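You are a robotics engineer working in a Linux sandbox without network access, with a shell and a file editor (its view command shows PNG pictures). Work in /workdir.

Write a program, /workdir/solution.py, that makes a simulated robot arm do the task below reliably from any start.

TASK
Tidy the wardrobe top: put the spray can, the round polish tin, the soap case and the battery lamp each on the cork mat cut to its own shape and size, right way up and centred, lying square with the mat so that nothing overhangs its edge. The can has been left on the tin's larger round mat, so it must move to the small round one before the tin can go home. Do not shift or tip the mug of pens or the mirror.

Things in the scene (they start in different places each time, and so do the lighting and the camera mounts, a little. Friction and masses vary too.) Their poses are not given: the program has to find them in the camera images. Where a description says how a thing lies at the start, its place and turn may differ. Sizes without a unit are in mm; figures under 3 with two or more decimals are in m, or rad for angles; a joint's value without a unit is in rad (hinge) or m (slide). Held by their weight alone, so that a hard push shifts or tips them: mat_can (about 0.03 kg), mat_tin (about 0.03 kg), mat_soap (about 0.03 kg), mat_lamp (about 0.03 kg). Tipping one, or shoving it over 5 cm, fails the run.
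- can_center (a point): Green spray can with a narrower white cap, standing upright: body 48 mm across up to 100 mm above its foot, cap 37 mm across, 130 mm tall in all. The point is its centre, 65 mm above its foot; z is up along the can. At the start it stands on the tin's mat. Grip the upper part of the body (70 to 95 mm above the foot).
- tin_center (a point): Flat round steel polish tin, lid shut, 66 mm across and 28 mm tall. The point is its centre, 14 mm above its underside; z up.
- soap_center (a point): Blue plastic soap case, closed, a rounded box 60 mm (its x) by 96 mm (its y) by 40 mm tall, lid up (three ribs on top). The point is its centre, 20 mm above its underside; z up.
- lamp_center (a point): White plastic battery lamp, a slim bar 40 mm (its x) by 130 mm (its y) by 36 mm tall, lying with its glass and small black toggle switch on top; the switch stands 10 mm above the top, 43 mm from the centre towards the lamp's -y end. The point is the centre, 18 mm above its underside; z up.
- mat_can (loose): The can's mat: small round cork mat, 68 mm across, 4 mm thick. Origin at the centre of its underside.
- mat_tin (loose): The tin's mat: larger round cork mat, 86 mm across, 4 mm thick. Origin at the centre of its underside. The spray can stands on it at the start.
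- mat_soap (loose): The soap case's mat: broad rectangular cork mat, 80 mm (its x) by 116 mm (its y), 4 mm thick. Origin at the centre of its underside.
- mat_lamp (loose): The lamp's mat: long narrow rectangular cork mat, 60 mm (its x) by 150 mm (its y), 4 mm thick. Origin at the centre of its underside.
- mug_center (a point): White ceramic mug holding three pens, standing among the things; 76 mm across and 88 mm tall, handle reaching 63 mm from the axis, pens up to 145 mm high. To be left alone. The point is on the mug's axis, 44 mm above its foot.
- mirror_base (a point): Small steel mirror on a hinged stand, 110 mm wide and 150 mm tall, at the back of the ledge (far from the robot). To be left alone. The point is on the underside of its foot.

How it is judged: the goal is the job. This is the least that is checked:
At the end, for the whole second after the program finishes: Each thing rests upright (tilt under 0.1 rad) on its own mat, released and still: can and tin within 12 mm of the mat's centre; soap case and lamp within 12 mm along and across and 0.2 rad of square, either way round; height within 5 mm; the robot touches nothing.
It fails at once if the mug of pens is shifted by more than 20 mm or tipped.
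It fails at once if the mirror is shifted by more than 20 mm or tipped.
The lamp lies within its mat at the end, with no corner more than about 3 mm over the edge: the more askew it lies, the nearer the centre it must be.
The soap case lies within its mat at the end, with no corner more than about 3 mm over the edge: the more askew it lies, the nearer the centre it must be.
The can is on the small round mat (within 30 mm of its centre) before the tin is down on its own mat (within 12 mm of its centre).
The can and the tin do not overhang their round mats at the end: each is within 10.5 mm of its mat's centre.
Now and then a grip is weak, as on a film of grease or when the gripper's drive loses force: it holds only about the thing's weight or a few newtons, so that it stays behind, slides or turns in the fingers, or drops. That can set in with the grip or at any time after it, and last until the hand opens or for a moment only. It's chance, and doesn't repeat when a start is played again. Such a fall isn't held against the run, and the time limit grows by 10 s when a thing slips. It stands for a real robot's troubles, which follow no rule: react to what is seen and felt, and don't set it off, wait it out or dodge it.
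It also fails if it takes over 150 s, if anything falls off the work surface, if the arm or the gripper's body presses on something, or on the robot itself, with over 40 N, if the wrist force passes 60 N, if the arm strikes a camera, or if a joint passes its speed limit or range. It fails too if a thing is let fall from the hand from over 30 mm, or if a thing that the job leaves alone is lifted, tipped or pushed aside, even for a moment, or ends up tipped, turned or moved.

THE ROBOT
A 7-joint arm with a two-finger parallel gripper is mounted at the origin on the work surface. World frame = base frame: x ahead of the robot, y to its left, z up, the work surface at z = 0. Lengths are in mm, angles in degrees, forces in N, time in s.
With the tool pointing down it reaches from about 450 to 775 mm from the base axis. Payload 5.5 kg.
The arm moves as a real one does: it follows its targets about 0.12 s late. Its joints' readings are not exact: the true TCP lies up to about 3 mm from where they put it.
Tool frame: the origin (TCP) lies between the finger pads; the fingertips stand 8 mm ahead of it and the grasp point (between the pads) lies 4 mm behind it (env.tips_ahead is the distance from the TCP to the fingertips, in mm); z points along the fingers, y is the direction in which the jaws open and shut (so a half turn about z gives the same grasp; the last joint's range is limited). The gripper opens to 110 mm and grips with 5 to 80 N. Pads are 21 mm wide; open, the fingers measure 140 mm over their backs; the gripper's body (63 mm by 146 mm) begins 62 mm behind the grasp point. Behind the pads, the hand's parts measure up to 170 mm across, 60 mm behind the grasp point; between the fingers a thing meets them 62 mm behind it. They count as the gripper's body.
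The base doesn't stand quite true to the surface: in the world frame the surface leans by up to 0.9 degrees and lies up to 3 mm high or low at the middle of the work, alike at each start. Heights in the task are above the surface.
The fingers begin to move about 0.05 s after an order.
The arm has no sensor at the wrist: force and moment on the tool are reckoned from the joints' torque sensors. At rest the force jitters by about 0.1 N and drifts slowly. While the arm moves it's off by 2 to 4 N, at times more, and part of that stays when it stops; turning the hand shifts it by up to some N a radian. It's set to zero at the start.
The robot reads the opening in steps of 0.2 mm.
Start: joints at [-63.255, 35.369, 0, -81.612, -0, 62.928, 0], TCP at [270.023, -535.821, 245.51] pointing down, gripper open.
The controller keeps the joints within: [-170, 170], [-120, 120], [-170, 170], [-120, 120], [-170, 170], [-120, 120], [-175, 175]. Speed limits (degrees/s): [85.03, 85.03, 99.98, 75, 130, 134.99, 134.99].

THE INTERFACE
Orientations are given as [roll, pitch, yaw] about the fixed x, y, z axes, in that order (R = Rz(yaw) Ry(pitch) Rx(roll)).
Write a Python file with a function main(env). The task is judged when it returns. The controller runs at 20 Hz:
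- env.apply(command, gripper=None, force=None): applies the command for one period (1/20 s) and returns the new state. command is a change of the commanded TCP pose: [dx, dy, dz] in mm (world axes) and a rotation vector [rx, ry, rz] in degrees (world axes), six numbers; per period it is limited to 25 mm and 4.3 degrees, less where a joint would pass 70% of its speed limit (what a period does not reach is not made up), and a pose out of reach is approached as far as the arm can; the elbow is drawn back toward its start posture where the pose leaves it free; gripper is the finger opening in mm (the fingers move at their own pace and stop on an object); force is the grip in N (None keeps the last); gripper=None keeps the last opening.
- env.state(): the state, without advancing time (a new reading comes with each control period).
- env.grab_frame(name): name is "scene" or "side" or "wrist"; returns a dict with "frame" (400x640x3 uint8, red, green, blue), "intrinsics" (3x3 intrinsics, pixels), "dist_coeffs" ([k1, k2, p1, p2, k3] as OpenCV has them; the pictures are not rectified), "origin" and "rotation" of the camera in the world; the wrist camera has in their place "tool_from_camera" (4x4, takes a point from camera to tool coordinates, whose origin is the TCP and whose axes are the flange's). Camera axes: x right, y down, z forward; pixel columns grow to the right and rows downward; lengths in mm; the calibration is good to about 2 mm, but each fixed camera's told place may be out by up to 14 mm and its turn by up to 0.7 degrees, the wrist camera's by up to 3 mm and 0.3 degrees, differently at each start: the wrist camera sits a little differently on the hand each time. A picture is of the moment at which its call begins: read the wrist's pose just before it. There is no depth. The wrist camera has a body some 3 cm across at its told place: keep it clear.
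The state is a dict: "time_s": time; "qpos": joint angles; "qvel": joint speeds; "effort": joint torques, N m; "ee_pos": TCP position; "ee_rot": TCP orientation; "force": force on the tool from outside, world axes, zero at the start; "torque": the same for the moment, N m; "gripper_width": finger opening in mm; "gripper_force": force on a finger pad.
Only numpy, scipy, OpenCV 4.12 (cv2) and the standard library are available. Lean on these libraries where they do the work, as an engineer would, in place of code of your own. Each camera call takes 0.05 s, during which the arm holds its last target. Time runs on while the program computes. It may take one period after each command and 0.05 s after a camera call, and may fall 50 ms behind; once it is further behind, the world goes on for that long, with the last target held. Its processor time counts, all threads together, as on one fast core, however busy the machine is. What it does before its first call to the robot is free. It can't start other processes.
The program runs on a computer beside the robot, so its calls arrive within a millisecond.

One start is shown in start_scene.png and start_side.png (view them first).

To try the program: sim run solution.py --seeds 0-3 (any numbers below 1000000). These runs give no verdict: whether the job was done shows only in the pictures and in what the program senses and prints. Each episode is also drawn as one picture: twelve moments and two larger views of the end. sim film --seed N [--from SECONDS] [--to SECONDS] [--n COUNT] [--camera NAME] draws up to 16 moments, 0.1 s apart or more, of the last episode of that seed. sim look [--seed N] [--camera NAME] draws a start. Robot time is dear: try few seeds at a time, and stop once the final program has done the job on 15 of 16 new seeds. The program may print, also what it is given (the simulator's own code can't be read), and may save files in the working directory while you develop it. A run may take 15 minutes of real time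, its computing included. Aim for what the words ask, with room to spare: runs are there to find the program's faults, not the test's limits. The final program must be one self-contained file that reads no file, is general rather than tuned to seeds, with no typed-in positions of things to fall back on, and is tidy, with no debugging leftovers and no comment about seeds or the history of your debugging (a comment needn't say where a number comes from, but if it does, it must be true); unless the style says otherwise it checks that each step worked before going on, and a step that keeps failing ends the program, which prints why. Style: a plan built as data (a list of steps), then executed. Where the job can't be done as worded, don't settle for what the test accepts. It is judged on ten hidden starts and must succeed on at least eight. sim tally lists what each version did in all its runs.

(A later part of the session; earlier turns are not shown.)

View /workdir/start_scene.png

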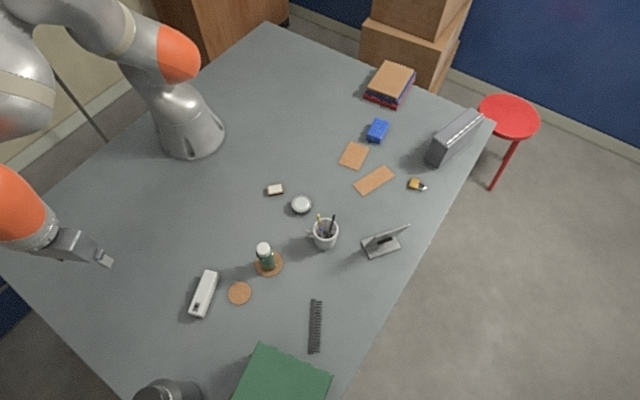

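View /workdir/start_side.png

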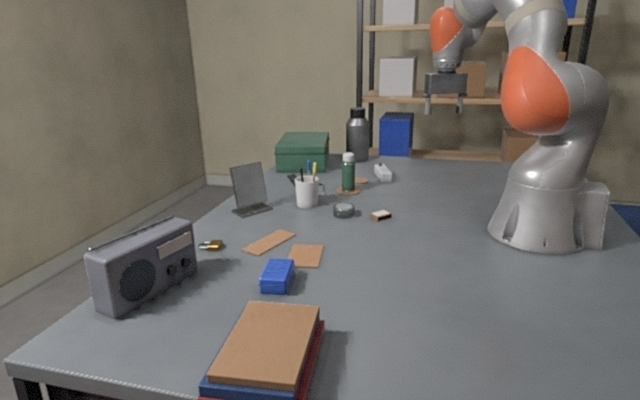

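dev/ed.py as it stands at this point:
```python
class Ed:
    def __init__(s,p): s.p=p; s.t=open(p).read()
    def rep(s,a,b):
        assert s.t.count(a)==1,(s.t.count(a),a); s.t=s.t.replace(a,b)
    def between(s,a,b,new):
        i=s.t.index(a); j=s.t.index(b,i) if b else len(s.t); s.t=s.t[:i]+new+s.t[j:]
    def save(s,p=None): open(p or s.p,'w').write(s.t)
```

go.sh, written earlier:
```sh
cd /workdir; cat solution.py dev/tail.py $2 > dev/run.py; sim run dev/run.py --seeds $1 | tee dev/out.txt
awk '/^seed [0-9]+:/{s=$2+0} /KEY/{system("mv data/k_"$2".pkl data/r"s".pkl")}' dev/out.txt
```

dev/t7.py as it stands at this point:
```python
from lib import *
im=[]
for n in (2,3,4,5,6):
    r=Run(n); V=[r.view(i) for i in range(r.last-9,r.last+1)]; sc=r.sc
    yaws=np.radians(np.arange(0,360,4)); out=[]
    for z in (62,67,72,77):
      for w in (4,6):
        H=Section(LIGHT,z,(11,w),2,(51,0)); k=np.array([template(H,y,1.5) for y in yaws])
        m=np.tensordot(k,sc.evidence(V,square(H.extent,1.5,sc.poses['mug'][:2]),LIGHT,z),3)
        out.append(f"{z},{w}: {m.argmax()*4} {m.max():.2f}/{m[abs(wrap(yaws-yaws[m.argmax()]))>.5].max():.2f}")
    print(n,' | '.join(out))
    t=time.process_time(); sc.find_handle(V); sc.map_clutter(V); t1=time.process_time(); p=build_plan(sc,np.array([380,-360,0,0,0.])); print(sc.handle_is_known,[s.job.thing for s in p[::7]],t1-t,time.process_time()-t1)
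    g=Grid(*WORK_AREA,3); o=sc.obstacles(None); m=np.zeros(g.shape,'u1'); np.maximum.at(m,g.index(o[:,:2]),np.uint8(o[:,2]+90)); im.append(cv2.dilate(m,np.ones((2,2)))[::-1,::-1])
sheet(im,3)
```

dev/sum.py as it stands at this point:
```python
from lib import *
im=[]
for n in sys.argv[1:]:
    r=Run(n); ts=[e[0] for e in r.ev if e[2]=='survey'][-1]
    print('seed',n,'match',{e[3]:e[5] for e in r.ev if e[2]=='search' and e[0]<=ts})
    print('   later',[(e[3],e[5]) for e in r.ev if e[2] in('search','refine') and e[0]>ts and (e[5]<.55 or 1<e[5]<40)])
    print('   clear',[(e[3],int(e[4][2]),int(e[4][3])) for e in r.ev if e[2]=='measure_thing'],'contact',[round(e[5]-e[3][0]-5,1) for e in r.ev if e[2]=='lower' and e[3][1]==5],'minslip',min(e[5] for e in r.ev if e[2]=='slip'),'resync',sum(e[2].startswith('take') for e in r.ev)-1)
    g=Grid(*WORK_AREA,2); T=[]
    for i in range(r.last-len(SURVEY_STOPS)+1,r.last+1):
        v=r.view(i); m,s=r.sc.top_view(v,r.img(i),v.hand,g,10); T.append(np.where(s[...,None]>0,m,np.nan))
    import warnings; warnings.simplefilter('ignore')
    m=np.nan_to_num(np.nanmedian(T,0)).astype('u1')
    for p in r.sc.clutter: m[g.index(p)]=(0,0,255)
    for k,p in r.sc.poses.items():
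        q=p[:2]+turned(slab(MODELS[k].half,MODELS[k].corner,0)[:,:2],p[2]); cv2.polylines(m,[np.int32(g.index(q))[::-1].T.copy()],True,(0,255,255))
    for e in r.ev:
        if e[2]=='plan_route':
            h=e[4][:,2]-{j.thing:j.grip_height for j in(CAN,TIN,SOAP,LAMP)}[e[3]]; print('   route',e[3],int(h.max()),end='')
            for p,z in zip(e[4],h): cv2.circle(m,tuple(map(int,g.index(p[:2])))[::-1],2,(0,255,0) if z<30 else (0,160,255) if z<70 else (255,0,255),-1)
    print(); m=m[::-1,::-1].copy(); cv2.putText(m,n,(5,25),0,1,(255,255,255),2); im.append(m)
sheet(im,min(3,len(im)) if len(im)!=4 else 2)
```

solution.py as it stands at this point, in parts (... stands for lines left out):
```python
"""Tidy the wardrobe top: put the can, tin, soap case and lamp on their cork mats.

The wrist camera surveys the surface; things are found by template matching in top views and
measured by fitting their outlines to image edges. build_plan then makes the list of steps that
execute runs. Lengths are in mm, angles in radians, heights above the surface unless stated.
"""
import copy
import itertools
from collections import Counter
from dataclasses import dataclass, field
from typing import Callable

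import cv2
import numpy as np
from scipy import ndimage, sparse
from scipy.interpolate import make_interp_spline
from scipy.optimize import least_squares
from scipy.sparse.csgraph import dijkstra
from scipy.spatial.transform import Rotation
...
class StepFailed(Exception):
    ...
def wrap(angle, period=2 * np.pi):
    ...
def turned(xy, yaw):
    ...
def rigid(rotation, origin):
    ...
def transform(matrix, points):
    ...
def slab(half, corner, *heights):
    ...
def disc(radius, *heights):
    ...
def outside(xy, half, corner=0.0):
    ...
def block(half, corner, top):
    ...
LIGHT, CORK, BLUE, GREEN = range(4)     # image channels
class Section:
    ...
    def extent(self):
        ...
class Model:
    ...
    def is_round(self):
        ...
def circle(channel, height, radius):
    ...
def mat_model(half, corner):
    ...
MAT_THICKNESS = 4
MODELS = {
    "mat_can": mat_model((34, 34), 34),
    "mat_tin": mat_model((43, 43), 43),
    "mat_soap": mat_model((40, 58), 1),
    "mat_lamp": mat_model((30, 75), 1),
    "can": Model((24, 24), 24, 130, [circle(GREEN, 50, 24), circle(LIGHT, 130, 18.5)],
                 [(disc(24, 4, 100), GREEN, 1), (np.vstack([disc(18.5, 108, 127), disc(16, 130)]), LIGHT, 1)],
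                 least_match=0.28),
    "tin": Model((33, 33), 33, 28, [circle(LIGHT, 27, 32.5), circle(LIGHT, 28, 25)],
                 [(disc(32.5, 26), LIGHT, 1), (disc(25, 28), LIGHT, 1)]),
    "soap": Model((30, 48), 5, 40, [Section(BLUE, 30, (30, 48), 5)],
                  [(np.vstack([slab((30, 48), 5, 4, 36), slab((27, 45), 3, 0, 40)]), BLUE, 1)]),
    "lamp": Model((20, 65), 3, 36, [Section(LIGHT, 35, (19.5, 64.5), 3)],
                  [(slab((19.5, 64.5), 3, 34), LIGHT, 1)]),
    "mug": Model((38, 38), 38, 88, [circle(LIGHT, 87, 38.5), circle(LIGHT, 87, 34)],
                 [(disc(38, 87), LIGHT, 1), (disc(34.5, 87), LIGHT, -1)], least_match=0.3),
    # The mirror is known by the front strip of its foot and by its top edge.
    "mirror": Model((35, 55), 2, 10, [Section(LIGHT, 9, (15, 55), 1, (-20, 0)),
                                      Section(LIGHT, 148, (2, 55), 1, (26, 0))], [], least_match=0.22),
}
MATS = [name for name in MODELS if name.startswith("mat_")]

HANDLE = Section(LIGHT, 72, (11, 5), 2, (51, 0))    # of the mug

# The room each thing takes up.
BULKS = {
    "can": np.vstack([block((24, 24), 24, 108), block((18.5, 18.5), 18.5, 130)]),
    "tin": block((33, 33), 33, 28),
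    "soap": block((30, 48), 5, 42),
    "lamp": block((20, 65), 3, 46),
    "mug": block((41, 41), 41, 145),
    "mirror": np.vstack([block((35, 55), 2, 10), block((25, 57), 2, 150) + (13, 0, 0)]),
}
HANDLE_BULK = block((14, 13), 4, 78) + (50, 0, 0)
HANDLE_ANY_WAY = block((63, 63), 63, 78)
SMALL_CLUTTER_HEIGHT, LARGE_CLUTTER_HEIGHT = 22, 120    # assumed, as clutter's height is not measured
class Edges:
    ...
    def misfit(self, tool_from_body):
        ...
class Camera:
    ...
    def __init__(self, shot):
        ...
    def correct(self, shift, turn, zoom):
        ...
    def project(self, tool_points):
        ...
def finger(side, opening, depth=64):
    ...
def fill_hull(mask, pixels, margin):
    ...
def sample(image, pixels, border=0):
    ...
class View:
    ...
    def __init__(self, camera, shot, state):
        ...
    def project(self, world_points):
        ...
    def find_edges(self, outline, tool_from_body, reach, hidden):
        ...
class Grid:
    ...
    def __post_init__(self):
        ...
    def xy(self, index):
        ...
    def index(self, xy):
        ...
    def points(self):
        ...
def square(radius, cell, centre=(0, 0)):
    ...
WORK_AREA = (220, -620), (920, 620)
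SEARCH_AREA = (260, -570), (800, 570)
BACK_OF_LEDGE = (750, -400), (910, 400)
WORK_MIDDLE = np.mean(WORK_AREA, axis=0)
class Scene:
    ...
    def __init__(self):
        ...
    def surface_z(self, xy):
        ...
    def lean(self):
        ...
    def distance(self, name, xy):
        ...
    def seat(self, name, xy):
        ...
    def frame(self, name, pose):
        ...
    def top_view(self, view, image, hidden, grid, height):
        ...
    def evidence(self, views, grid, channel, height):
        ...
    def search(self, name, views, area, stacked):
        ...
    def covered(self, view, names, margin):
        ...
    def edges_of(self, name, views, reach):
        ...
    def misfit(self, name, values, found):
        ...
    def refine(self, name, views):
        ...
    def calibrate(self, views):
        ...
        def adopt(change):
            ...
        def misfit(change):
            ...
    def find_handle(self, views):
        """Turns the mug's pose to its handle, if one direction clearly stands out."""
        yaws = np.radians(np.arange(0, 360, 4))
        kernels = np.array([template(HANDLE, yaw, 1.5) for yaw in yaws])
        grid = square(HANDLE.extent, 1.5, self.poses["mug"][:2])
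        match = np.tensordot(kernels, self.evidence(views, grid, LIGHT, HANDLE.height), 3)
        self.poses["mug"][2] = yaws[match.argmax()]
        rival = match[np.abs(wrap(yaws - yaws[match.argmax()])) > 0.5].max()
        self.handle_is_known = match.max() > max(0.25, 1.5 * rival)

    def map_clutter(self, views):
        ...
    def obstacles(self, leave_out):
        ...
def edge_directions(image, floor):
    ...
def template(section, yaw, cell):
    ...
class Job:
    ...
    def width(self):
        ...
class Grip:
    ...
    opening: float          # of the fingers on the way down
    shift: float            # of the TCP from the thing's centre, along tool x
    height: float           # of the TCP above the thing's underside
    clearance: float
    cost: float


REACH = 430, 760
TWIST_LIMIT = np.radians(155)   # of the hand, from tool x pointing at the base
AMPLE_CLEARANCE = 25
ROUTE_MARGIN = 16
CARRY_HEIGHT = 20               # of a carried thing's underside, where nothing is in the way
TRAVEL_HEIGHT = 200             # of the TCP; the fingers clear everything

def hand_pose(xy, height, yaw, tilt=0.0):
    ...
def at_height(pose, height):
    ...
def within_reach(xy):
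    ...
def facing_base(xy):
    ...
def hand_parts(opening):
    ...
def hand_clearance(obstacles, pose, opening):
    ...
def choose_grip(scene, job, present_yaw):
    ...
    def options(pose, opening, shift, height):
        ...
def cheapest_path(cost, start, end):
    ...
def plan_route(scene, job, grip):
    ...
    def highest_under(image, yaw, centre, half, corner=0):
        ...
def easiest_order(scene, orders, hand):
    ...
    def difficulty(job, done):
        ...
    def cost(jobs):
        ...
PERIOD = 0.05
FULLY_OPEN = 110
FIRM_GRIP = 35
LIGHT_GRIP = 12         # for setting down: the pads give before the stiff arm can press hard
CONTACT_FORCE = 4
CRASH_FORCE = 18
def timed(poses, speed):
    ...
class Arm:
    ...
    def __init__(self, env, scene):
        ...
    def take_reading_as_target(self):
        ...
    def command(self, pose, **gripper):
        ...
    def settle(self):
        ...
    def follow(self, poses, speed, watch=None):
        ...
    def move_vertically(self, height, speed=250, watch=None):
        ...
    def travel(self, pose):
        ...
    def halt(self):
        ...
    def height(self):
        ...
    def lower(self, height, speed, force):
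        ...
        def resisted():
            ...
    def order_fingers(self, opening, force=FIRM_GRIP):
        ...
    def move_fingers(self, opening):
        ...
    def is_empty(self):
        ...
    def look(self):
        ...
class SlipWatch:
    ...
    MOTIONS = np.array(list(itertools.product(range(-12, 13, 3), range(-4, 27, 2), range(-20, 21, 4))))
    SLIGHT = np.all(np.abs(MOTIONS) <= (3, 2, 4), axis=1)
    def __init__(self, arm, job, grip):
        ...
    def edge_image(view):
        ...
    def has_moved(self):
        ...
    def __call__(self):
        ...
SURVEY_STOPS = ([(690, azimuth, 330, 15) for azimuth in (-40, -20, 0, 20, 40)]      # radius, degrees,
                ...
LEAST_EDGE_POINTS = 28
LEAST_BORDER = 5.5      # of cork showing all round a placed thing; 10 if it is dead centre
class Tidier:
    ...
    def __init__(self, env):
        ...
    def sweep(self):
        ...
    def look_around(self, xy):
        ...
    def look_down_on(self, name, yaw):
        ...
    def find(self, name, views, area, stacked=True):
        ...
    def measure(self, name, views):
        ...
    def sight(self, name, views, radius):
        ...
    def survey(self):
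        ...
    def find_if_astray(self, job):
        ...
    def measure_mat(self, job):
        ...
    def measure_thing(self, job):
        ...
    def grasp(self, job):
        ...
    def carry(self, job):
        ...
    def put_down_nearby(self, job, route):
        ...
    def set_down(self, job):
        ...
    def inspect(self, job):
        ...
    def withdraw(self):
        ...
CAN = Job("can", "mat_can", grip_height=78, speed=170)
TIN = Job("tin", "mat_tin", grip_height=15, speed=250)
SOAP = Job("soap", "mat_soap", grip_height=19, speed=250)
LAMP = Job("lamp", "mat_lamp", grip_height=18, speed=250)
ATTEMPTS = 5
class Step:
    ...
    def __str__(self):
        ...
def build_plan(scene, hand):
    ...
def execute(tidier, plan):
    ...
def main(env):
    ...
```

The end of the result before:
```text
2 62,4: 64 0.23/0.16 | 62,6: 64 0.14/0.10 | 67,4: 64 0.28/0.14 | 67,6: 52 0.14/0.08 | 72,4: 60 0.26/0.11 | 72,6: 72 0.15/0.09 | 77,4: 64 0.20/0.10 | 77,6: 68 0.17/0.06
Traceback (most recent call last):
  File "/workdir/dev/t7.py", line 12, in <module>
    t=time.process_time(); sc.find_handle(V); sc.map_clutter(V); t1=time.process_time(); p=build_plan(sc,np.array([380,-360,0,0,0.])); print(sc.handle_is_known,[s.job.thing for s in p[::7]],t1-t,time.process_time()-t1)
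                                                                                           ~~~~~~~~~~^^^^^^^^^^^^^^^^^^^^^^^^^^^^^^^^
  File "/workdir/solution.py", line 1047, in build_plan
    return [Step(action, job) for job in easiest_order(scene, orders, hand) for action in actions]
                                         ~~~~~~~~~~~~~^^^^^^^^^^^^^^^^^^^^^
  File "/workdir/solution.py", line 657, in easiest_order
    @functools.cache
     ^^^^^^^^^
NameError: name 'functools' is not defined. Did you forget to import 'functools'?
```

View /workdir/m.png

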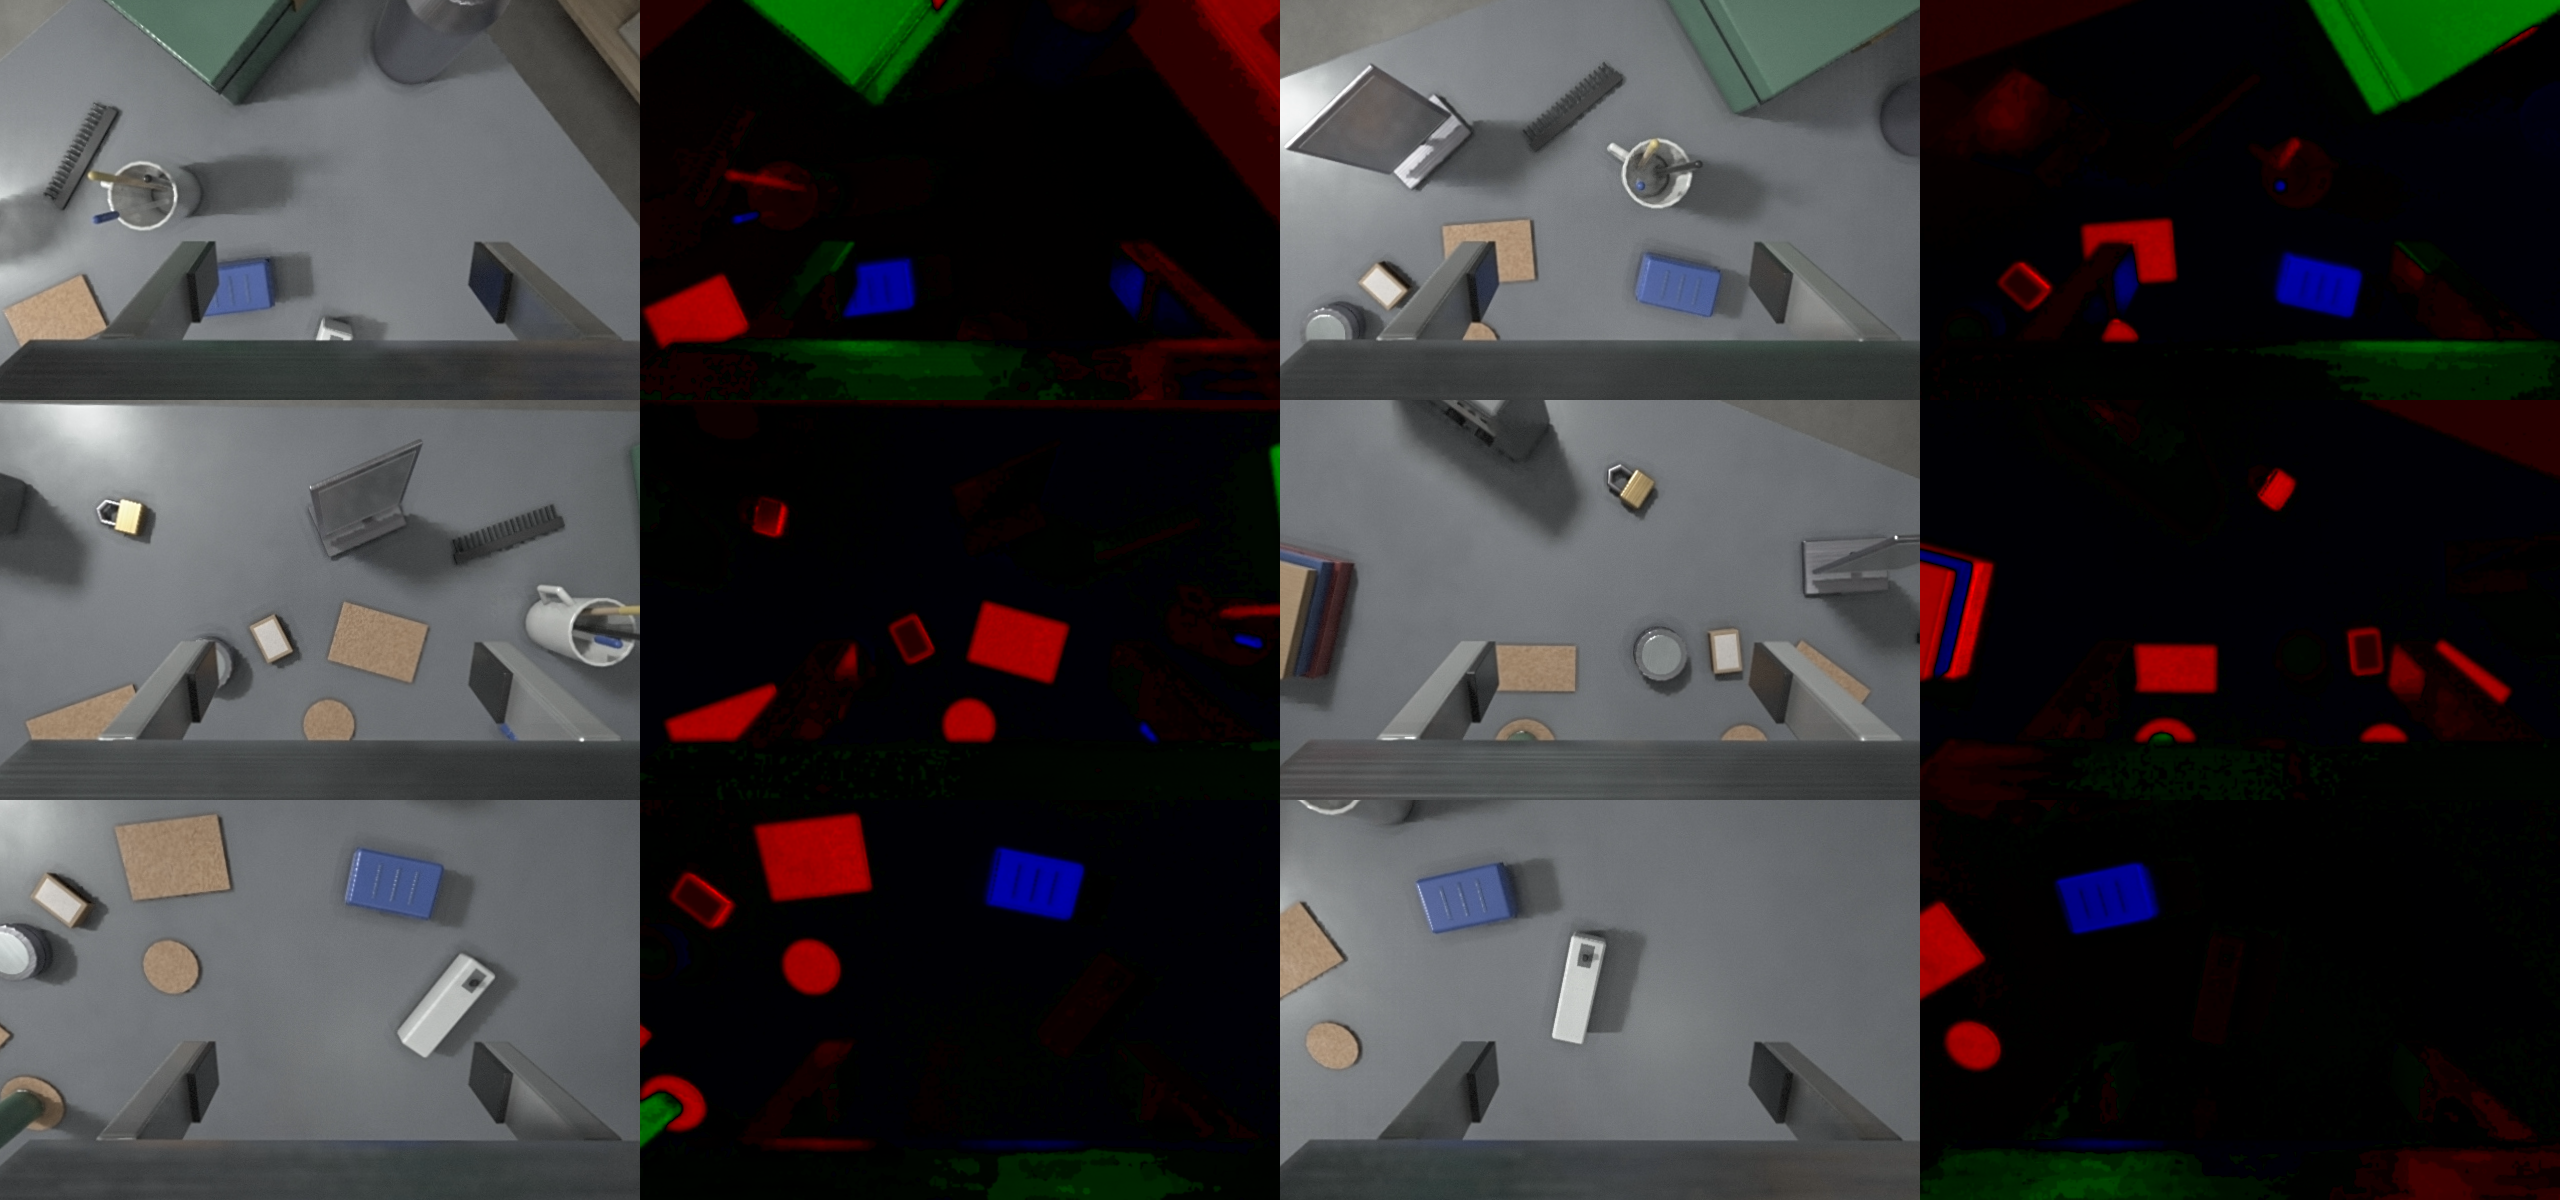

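```bash
cd /workdir; grep -q "^import functools" solution.py || sed -i 's/^import itertools/import functools\nimport itertools/' solution.py; sed -i 's/for z in (62,67,72,77)/for z in (64,69,74)/; s/for w in (4,6)/for w in (3,4)/; s/(11,w),2,(51,0)/(14,w),2,(49,0)/' dev/t7.py; OPENBLAS_NUM_THREADS=1 python3 dev/t7.py
```

View /workdir/m.png

```text
2 64,3: 64 0.27/0.23 | 64,4: 64 0.24/0.16 | 69,3: 60 0.27/0.19 | 69,4: 60 0.24/0.14 | 74,3: 60 0.21/0.14 | 74,4: 60 0.19/0.10
False ['lamp', 'soap', 'can', 'tin'] 0.14765552399999993 0.6600936670000002
3 64,3: 128 0.33/0.06 | 64,4: 128 0.31/0.07 | 69,3: 128 0.36/0.05 | 69,4: 128 0.35/0.06 | 74,3: 128 0.29/0.07 | 74,4: 128 0.27/0.08
True ['lamp', 'soap', 'can', 'tin'] 0.15535716000000033 0.5702337179999999
4 64,3: 252 0.12/0.09 | 64,4: 244 0.12/0.03 | 69,3: 256 0.15/0.09 | 69,4: 256 0.18/0.04 | 74,3: 256 0.19/0.11 | 74,4: 256 0.20/0.05
True ['soap', 'can', 'lamp', 'tin'] 0.14850490399999972 0.7851525530000005
5 64,3: 36 0.40/0.25 | 64,4: 36 0.42/0.21 | 69,3: 36 0.41/0.22 | 69,4: 36 0.42/0.18 | 74,3: 40 0.30/0.18 | 74,4: 40 0.33/0.14
True ['soap', 'can', 'tin', 'lamp'] 0.1588912520000001 0.6207055989999999
6 64,3: 96 0.37/0.08 | 64,4: 96 0.31/0.07 | 69,3: 96 0.38/0.08 | 69,4: 96 0.32/0.08 | 74,3: 96 0.34/0.07 | 74,4: 96 0.28/0.08
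False ['soap', 'lamp', 'can', 'tin'] 0.15482348899999998 0.5981677300000001
```

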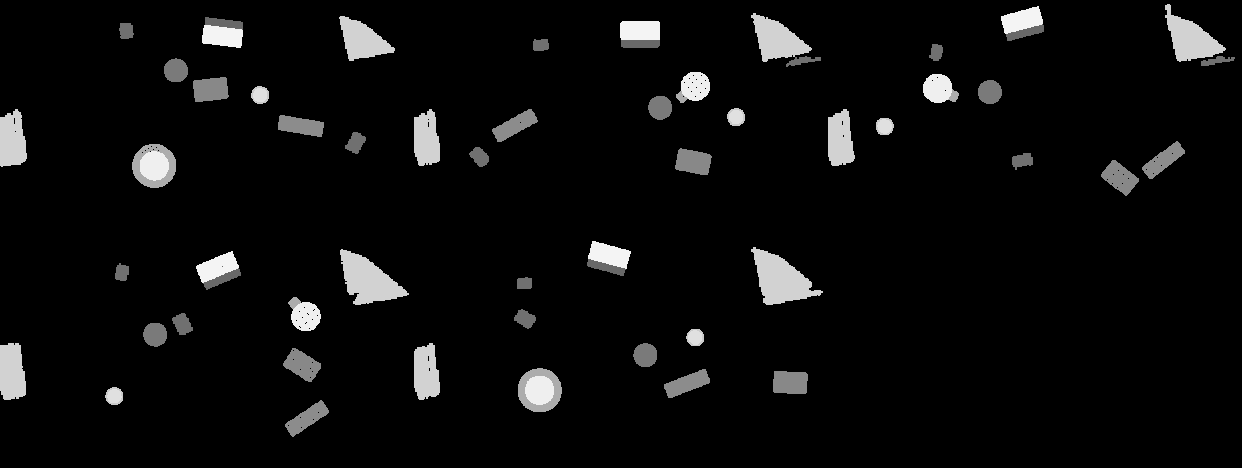

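```bash
cd /workdir; python3 - <<'E'
import sys; sys.path.insert(0,'dev')
from ed import Ed
e=Ed('solution.py')
e.rep("Section(LIGHT, 72, (11, 5), 2, (51, 0))","Section(LIGHT, 70, (13, 4), 2, (50, 0))")
e.rep("max(0.25, 1.5 * rival)","max(0.16, 1.7 * rival)")
e.rep("REACH = 430, 760","REACH = 430, 740")
e.save()
e=Ed('dev/sum.py')
e.rep("for p in r.sc.clutter: m[g.index(p)]","for p in r.sc.clutter: m[g.index(p[:2])]")
e.rep("int(e[4][2]),int(e[4][3]))","*map(int,e[4][2:]))")
e.rep("h=e[4][:,2]-{j.thing:j.grip_height for j in(CAN,TIN,SOAP,LAMP)}[e[3]]; print('   route',e[3],int(h.max()),end='')",'''h=e[4][:,2]-e[7]; c=25; M=MODELS[e[3]]
            for s in r.R['states']:
                if s['time_s']>e[0]:
                    if s['gripper_force']<1: break
                    P=hand_pose(s['ee_pos'],s['ee_pos'][2]-r.sc.surface_z(s['ee_pos'][:2]),np.radians(s['ee_rot'][2])); o=e[5]
                    c=min(c,hand_clearance(o,P,s['gripper_width']),np.maximum(outside(turned(o[:,:2]-P[:2],-P[3])+(e[6],0),M.half[::-1],M.corner),P[2]-e[7]-o[:,2]).min())
            print('   route',e[3],'h',int(h.max()),'gap',int(c),end='')''')
e.save()
E
cat > dev/inject.py <<'E'

_apply=W.apply; INJ=dict(n=0,done=set(),until=None,name=None,at=0)
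_carry=Tidier.carry
def carry(self,job):
    d=np.linalg.norm(self.grip.pick[:2]-self.grip.place[:2])
    INJ.update(name=job.thing,p=self.grip.pick[:2],d=d*FRAC); return _carry(self,job)
Tidier.carry=carry
def apply(s,c,**k):
    st=s.e.state()
    if INJ['name'] and INJ['name'] not in INJ['done'] and st['gripper_force']>20 and np.linalg.norm(st['ee_pos'][:2]-INJ['p'])>INJ['d']:
        INJ['done'].add(INJ['name']); INJ['until']=st['time_s']+DUR; print('inject',INJ['name'],round(st['time_s'],1)); k=dict(gripper=st['gripper_width']+1.0)
    elif INJ['until']:
        if k.get('gripper'): INJ['until']=None
        elif st['time_s']>INJ['until']+.15: INJ['until']=None
        elif st['time_s']>INJ['until']: k=k or dict(gripper=0)
        else: k={}
    r=dict(_apply(s,c,**k))
    if INJ['until']: r['gripper_force']=35.
    return r
W.apply=apply
E
(cat dev/inject.py; echo "FRAC,DUR=0.5,99") > dev/i1.py; (cat dev/inject.py; echo "FRAC,DUR=0.75,0.15") > dev/i2.py
bash dev/go.sh 7 dev/i1.py; bash dev/go.sh 8 dev/i2.py; python3 dev/sum.py 7 8
```

```text
seed 7: ran (146.3 s, 3.7 s of it while the program computed)
  peaks (forces smoothed over 0.04 s; joint_speed as a share of its limit): {'wrist_N': 37.41, 'joint_speed': 0.58}
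  printed:
    inject lamp 21.8
    carry lamp failed at 24 s: it slid or turned in the fingers
    lamp placed at 40 s: 0.7 mm from the mat's centre, narrowest border 9.4 mm
    carry can failed at 47 s: it slid or turned in the fingers
    inject can 58.8
    carry can failed at 61 s: it slid or turned in the fingers
    can placed at 77 s: 0.9 mm from the mat's centre, narrowest border 9.1 mm
    inject soap 87.0
    carry soap failed at 90 s: it slid or turned in the fingers
    soap: no contact felt at the mat's height; the inspection will tell
    soap placed at 112 s: 1.4 mm from the mat's centre, narrowest border 8.3 mm
    inject tin 120.8
    carry tin failed at 126 s: it slid or turned in the fingers
    tin placed at 145 s: 0.3 mm from the mat's centre, narrowest border 9.7 mm
    All four things are on their mats.
    KEY 96985
seed 7 drawn, picture: /workdir/pics/film_14_7.png
1 run
seed 8: ran (43.67 s, 2.87 s of it while the program computed)
  peaks (forces smoothed over 0.04 s; joint_speed as a share of its limit): {'wrist_N': 9.43, 'joint_speed': 0.55}
  printed:
    inject soap 21.6
    carry soap failed at 23 s: it slid or turned in the fingers
    measure_mat soap failed at 31 s: the mat_soap is not to be seen the right way up (best match 0.41)
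    measure_mat soap failed at 35 s: the mat_soap is not to be seen the right way up (best match 0.41)
    measure_mat soap failed at 38 s: the mat_soap is not to be seen the right way up (best match 0.41)
    measure_mat soap failed at 42 s: the mat_soap is not to be seen the right way up (best match 0.41)
    Giving up at 'measure_mat soap' after 5 attempts: the mat_soap is not to be seen the right way up (best match 0.41)
    KEY 53903
seed 8 drawn, picture: /workdir/pics/film_15_8.png
1 run
seed 7 match {'mat_soap': 0.76, 'mat_lamp': 0.91, 'mat_tin': 0.67, 'mat_can': 0.93, 'soap': 0.78, 'can': 0.44, 'mug': 0.6, 'lamp': 0.8, 'tin': 0.76, 'mirror': 0.6}
   later [('can', 0.45), ('can', 0.46), ('can', 0.45), ('can', 0.47), ('can', 0.46), ('can', 0.46), ('mat_can', 0.42), ('mat_soap', 0.41), ('mat_soap', 0.42)]
   clear [('lamp', 66, 25, 0, 18), ('lamp', 66, 25, 0, 18), ('can', 74, 25, 0, 78), ('can', 74, 25, 0, 78), ('can', 74, 25, 0, 78), ('soap', 86, 14, 0, 19), ('soap', 86, 18, 0, 32), ('tin', 92, 25, 0, 15), ('tin', 92, 18, 0, 15)] contact [np.float64(0.0), np.float64(-0.1), np.float64(-4.9), np.float64(0.5)] minslip 0.08 resync 0
   route lamp h 20 gap 25   route lamp h 20 gap 25   route can h 20 gap 25   route can h 20 gap 25   route can h 20 gap 25   route soap h 38 gap 15   route soap h 38 gap 14   route tin h 91 gap 17   route tin h 20 gap 18
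seed 8 match {'mat_soap': 0.88, 'mat_lamp': 0.86, 'mat_tin': 0.65, 'mat_can': 0.85, 'soap': 0.86, 'can': 0.5, 'mug': 0.59, 'lamp': 0.86, 'tin': 0.71, 'mirror': 0.58}
   later [('soap', 37), ('mat_soap', 0.41), ('mat_soap', 0.41), ('mat_soap', 0.41), ('mat_soap', 0.41), ('mat_soap', 0.41), ('mat_soap', 0.41), ('mat_soap', 0.41), ('mat_soap', 0.41)]
   clear [('soap', 86, 25, 0, 19)] contact [] minslip 0.13 resync 0
   route soap h 20 gap 25
```

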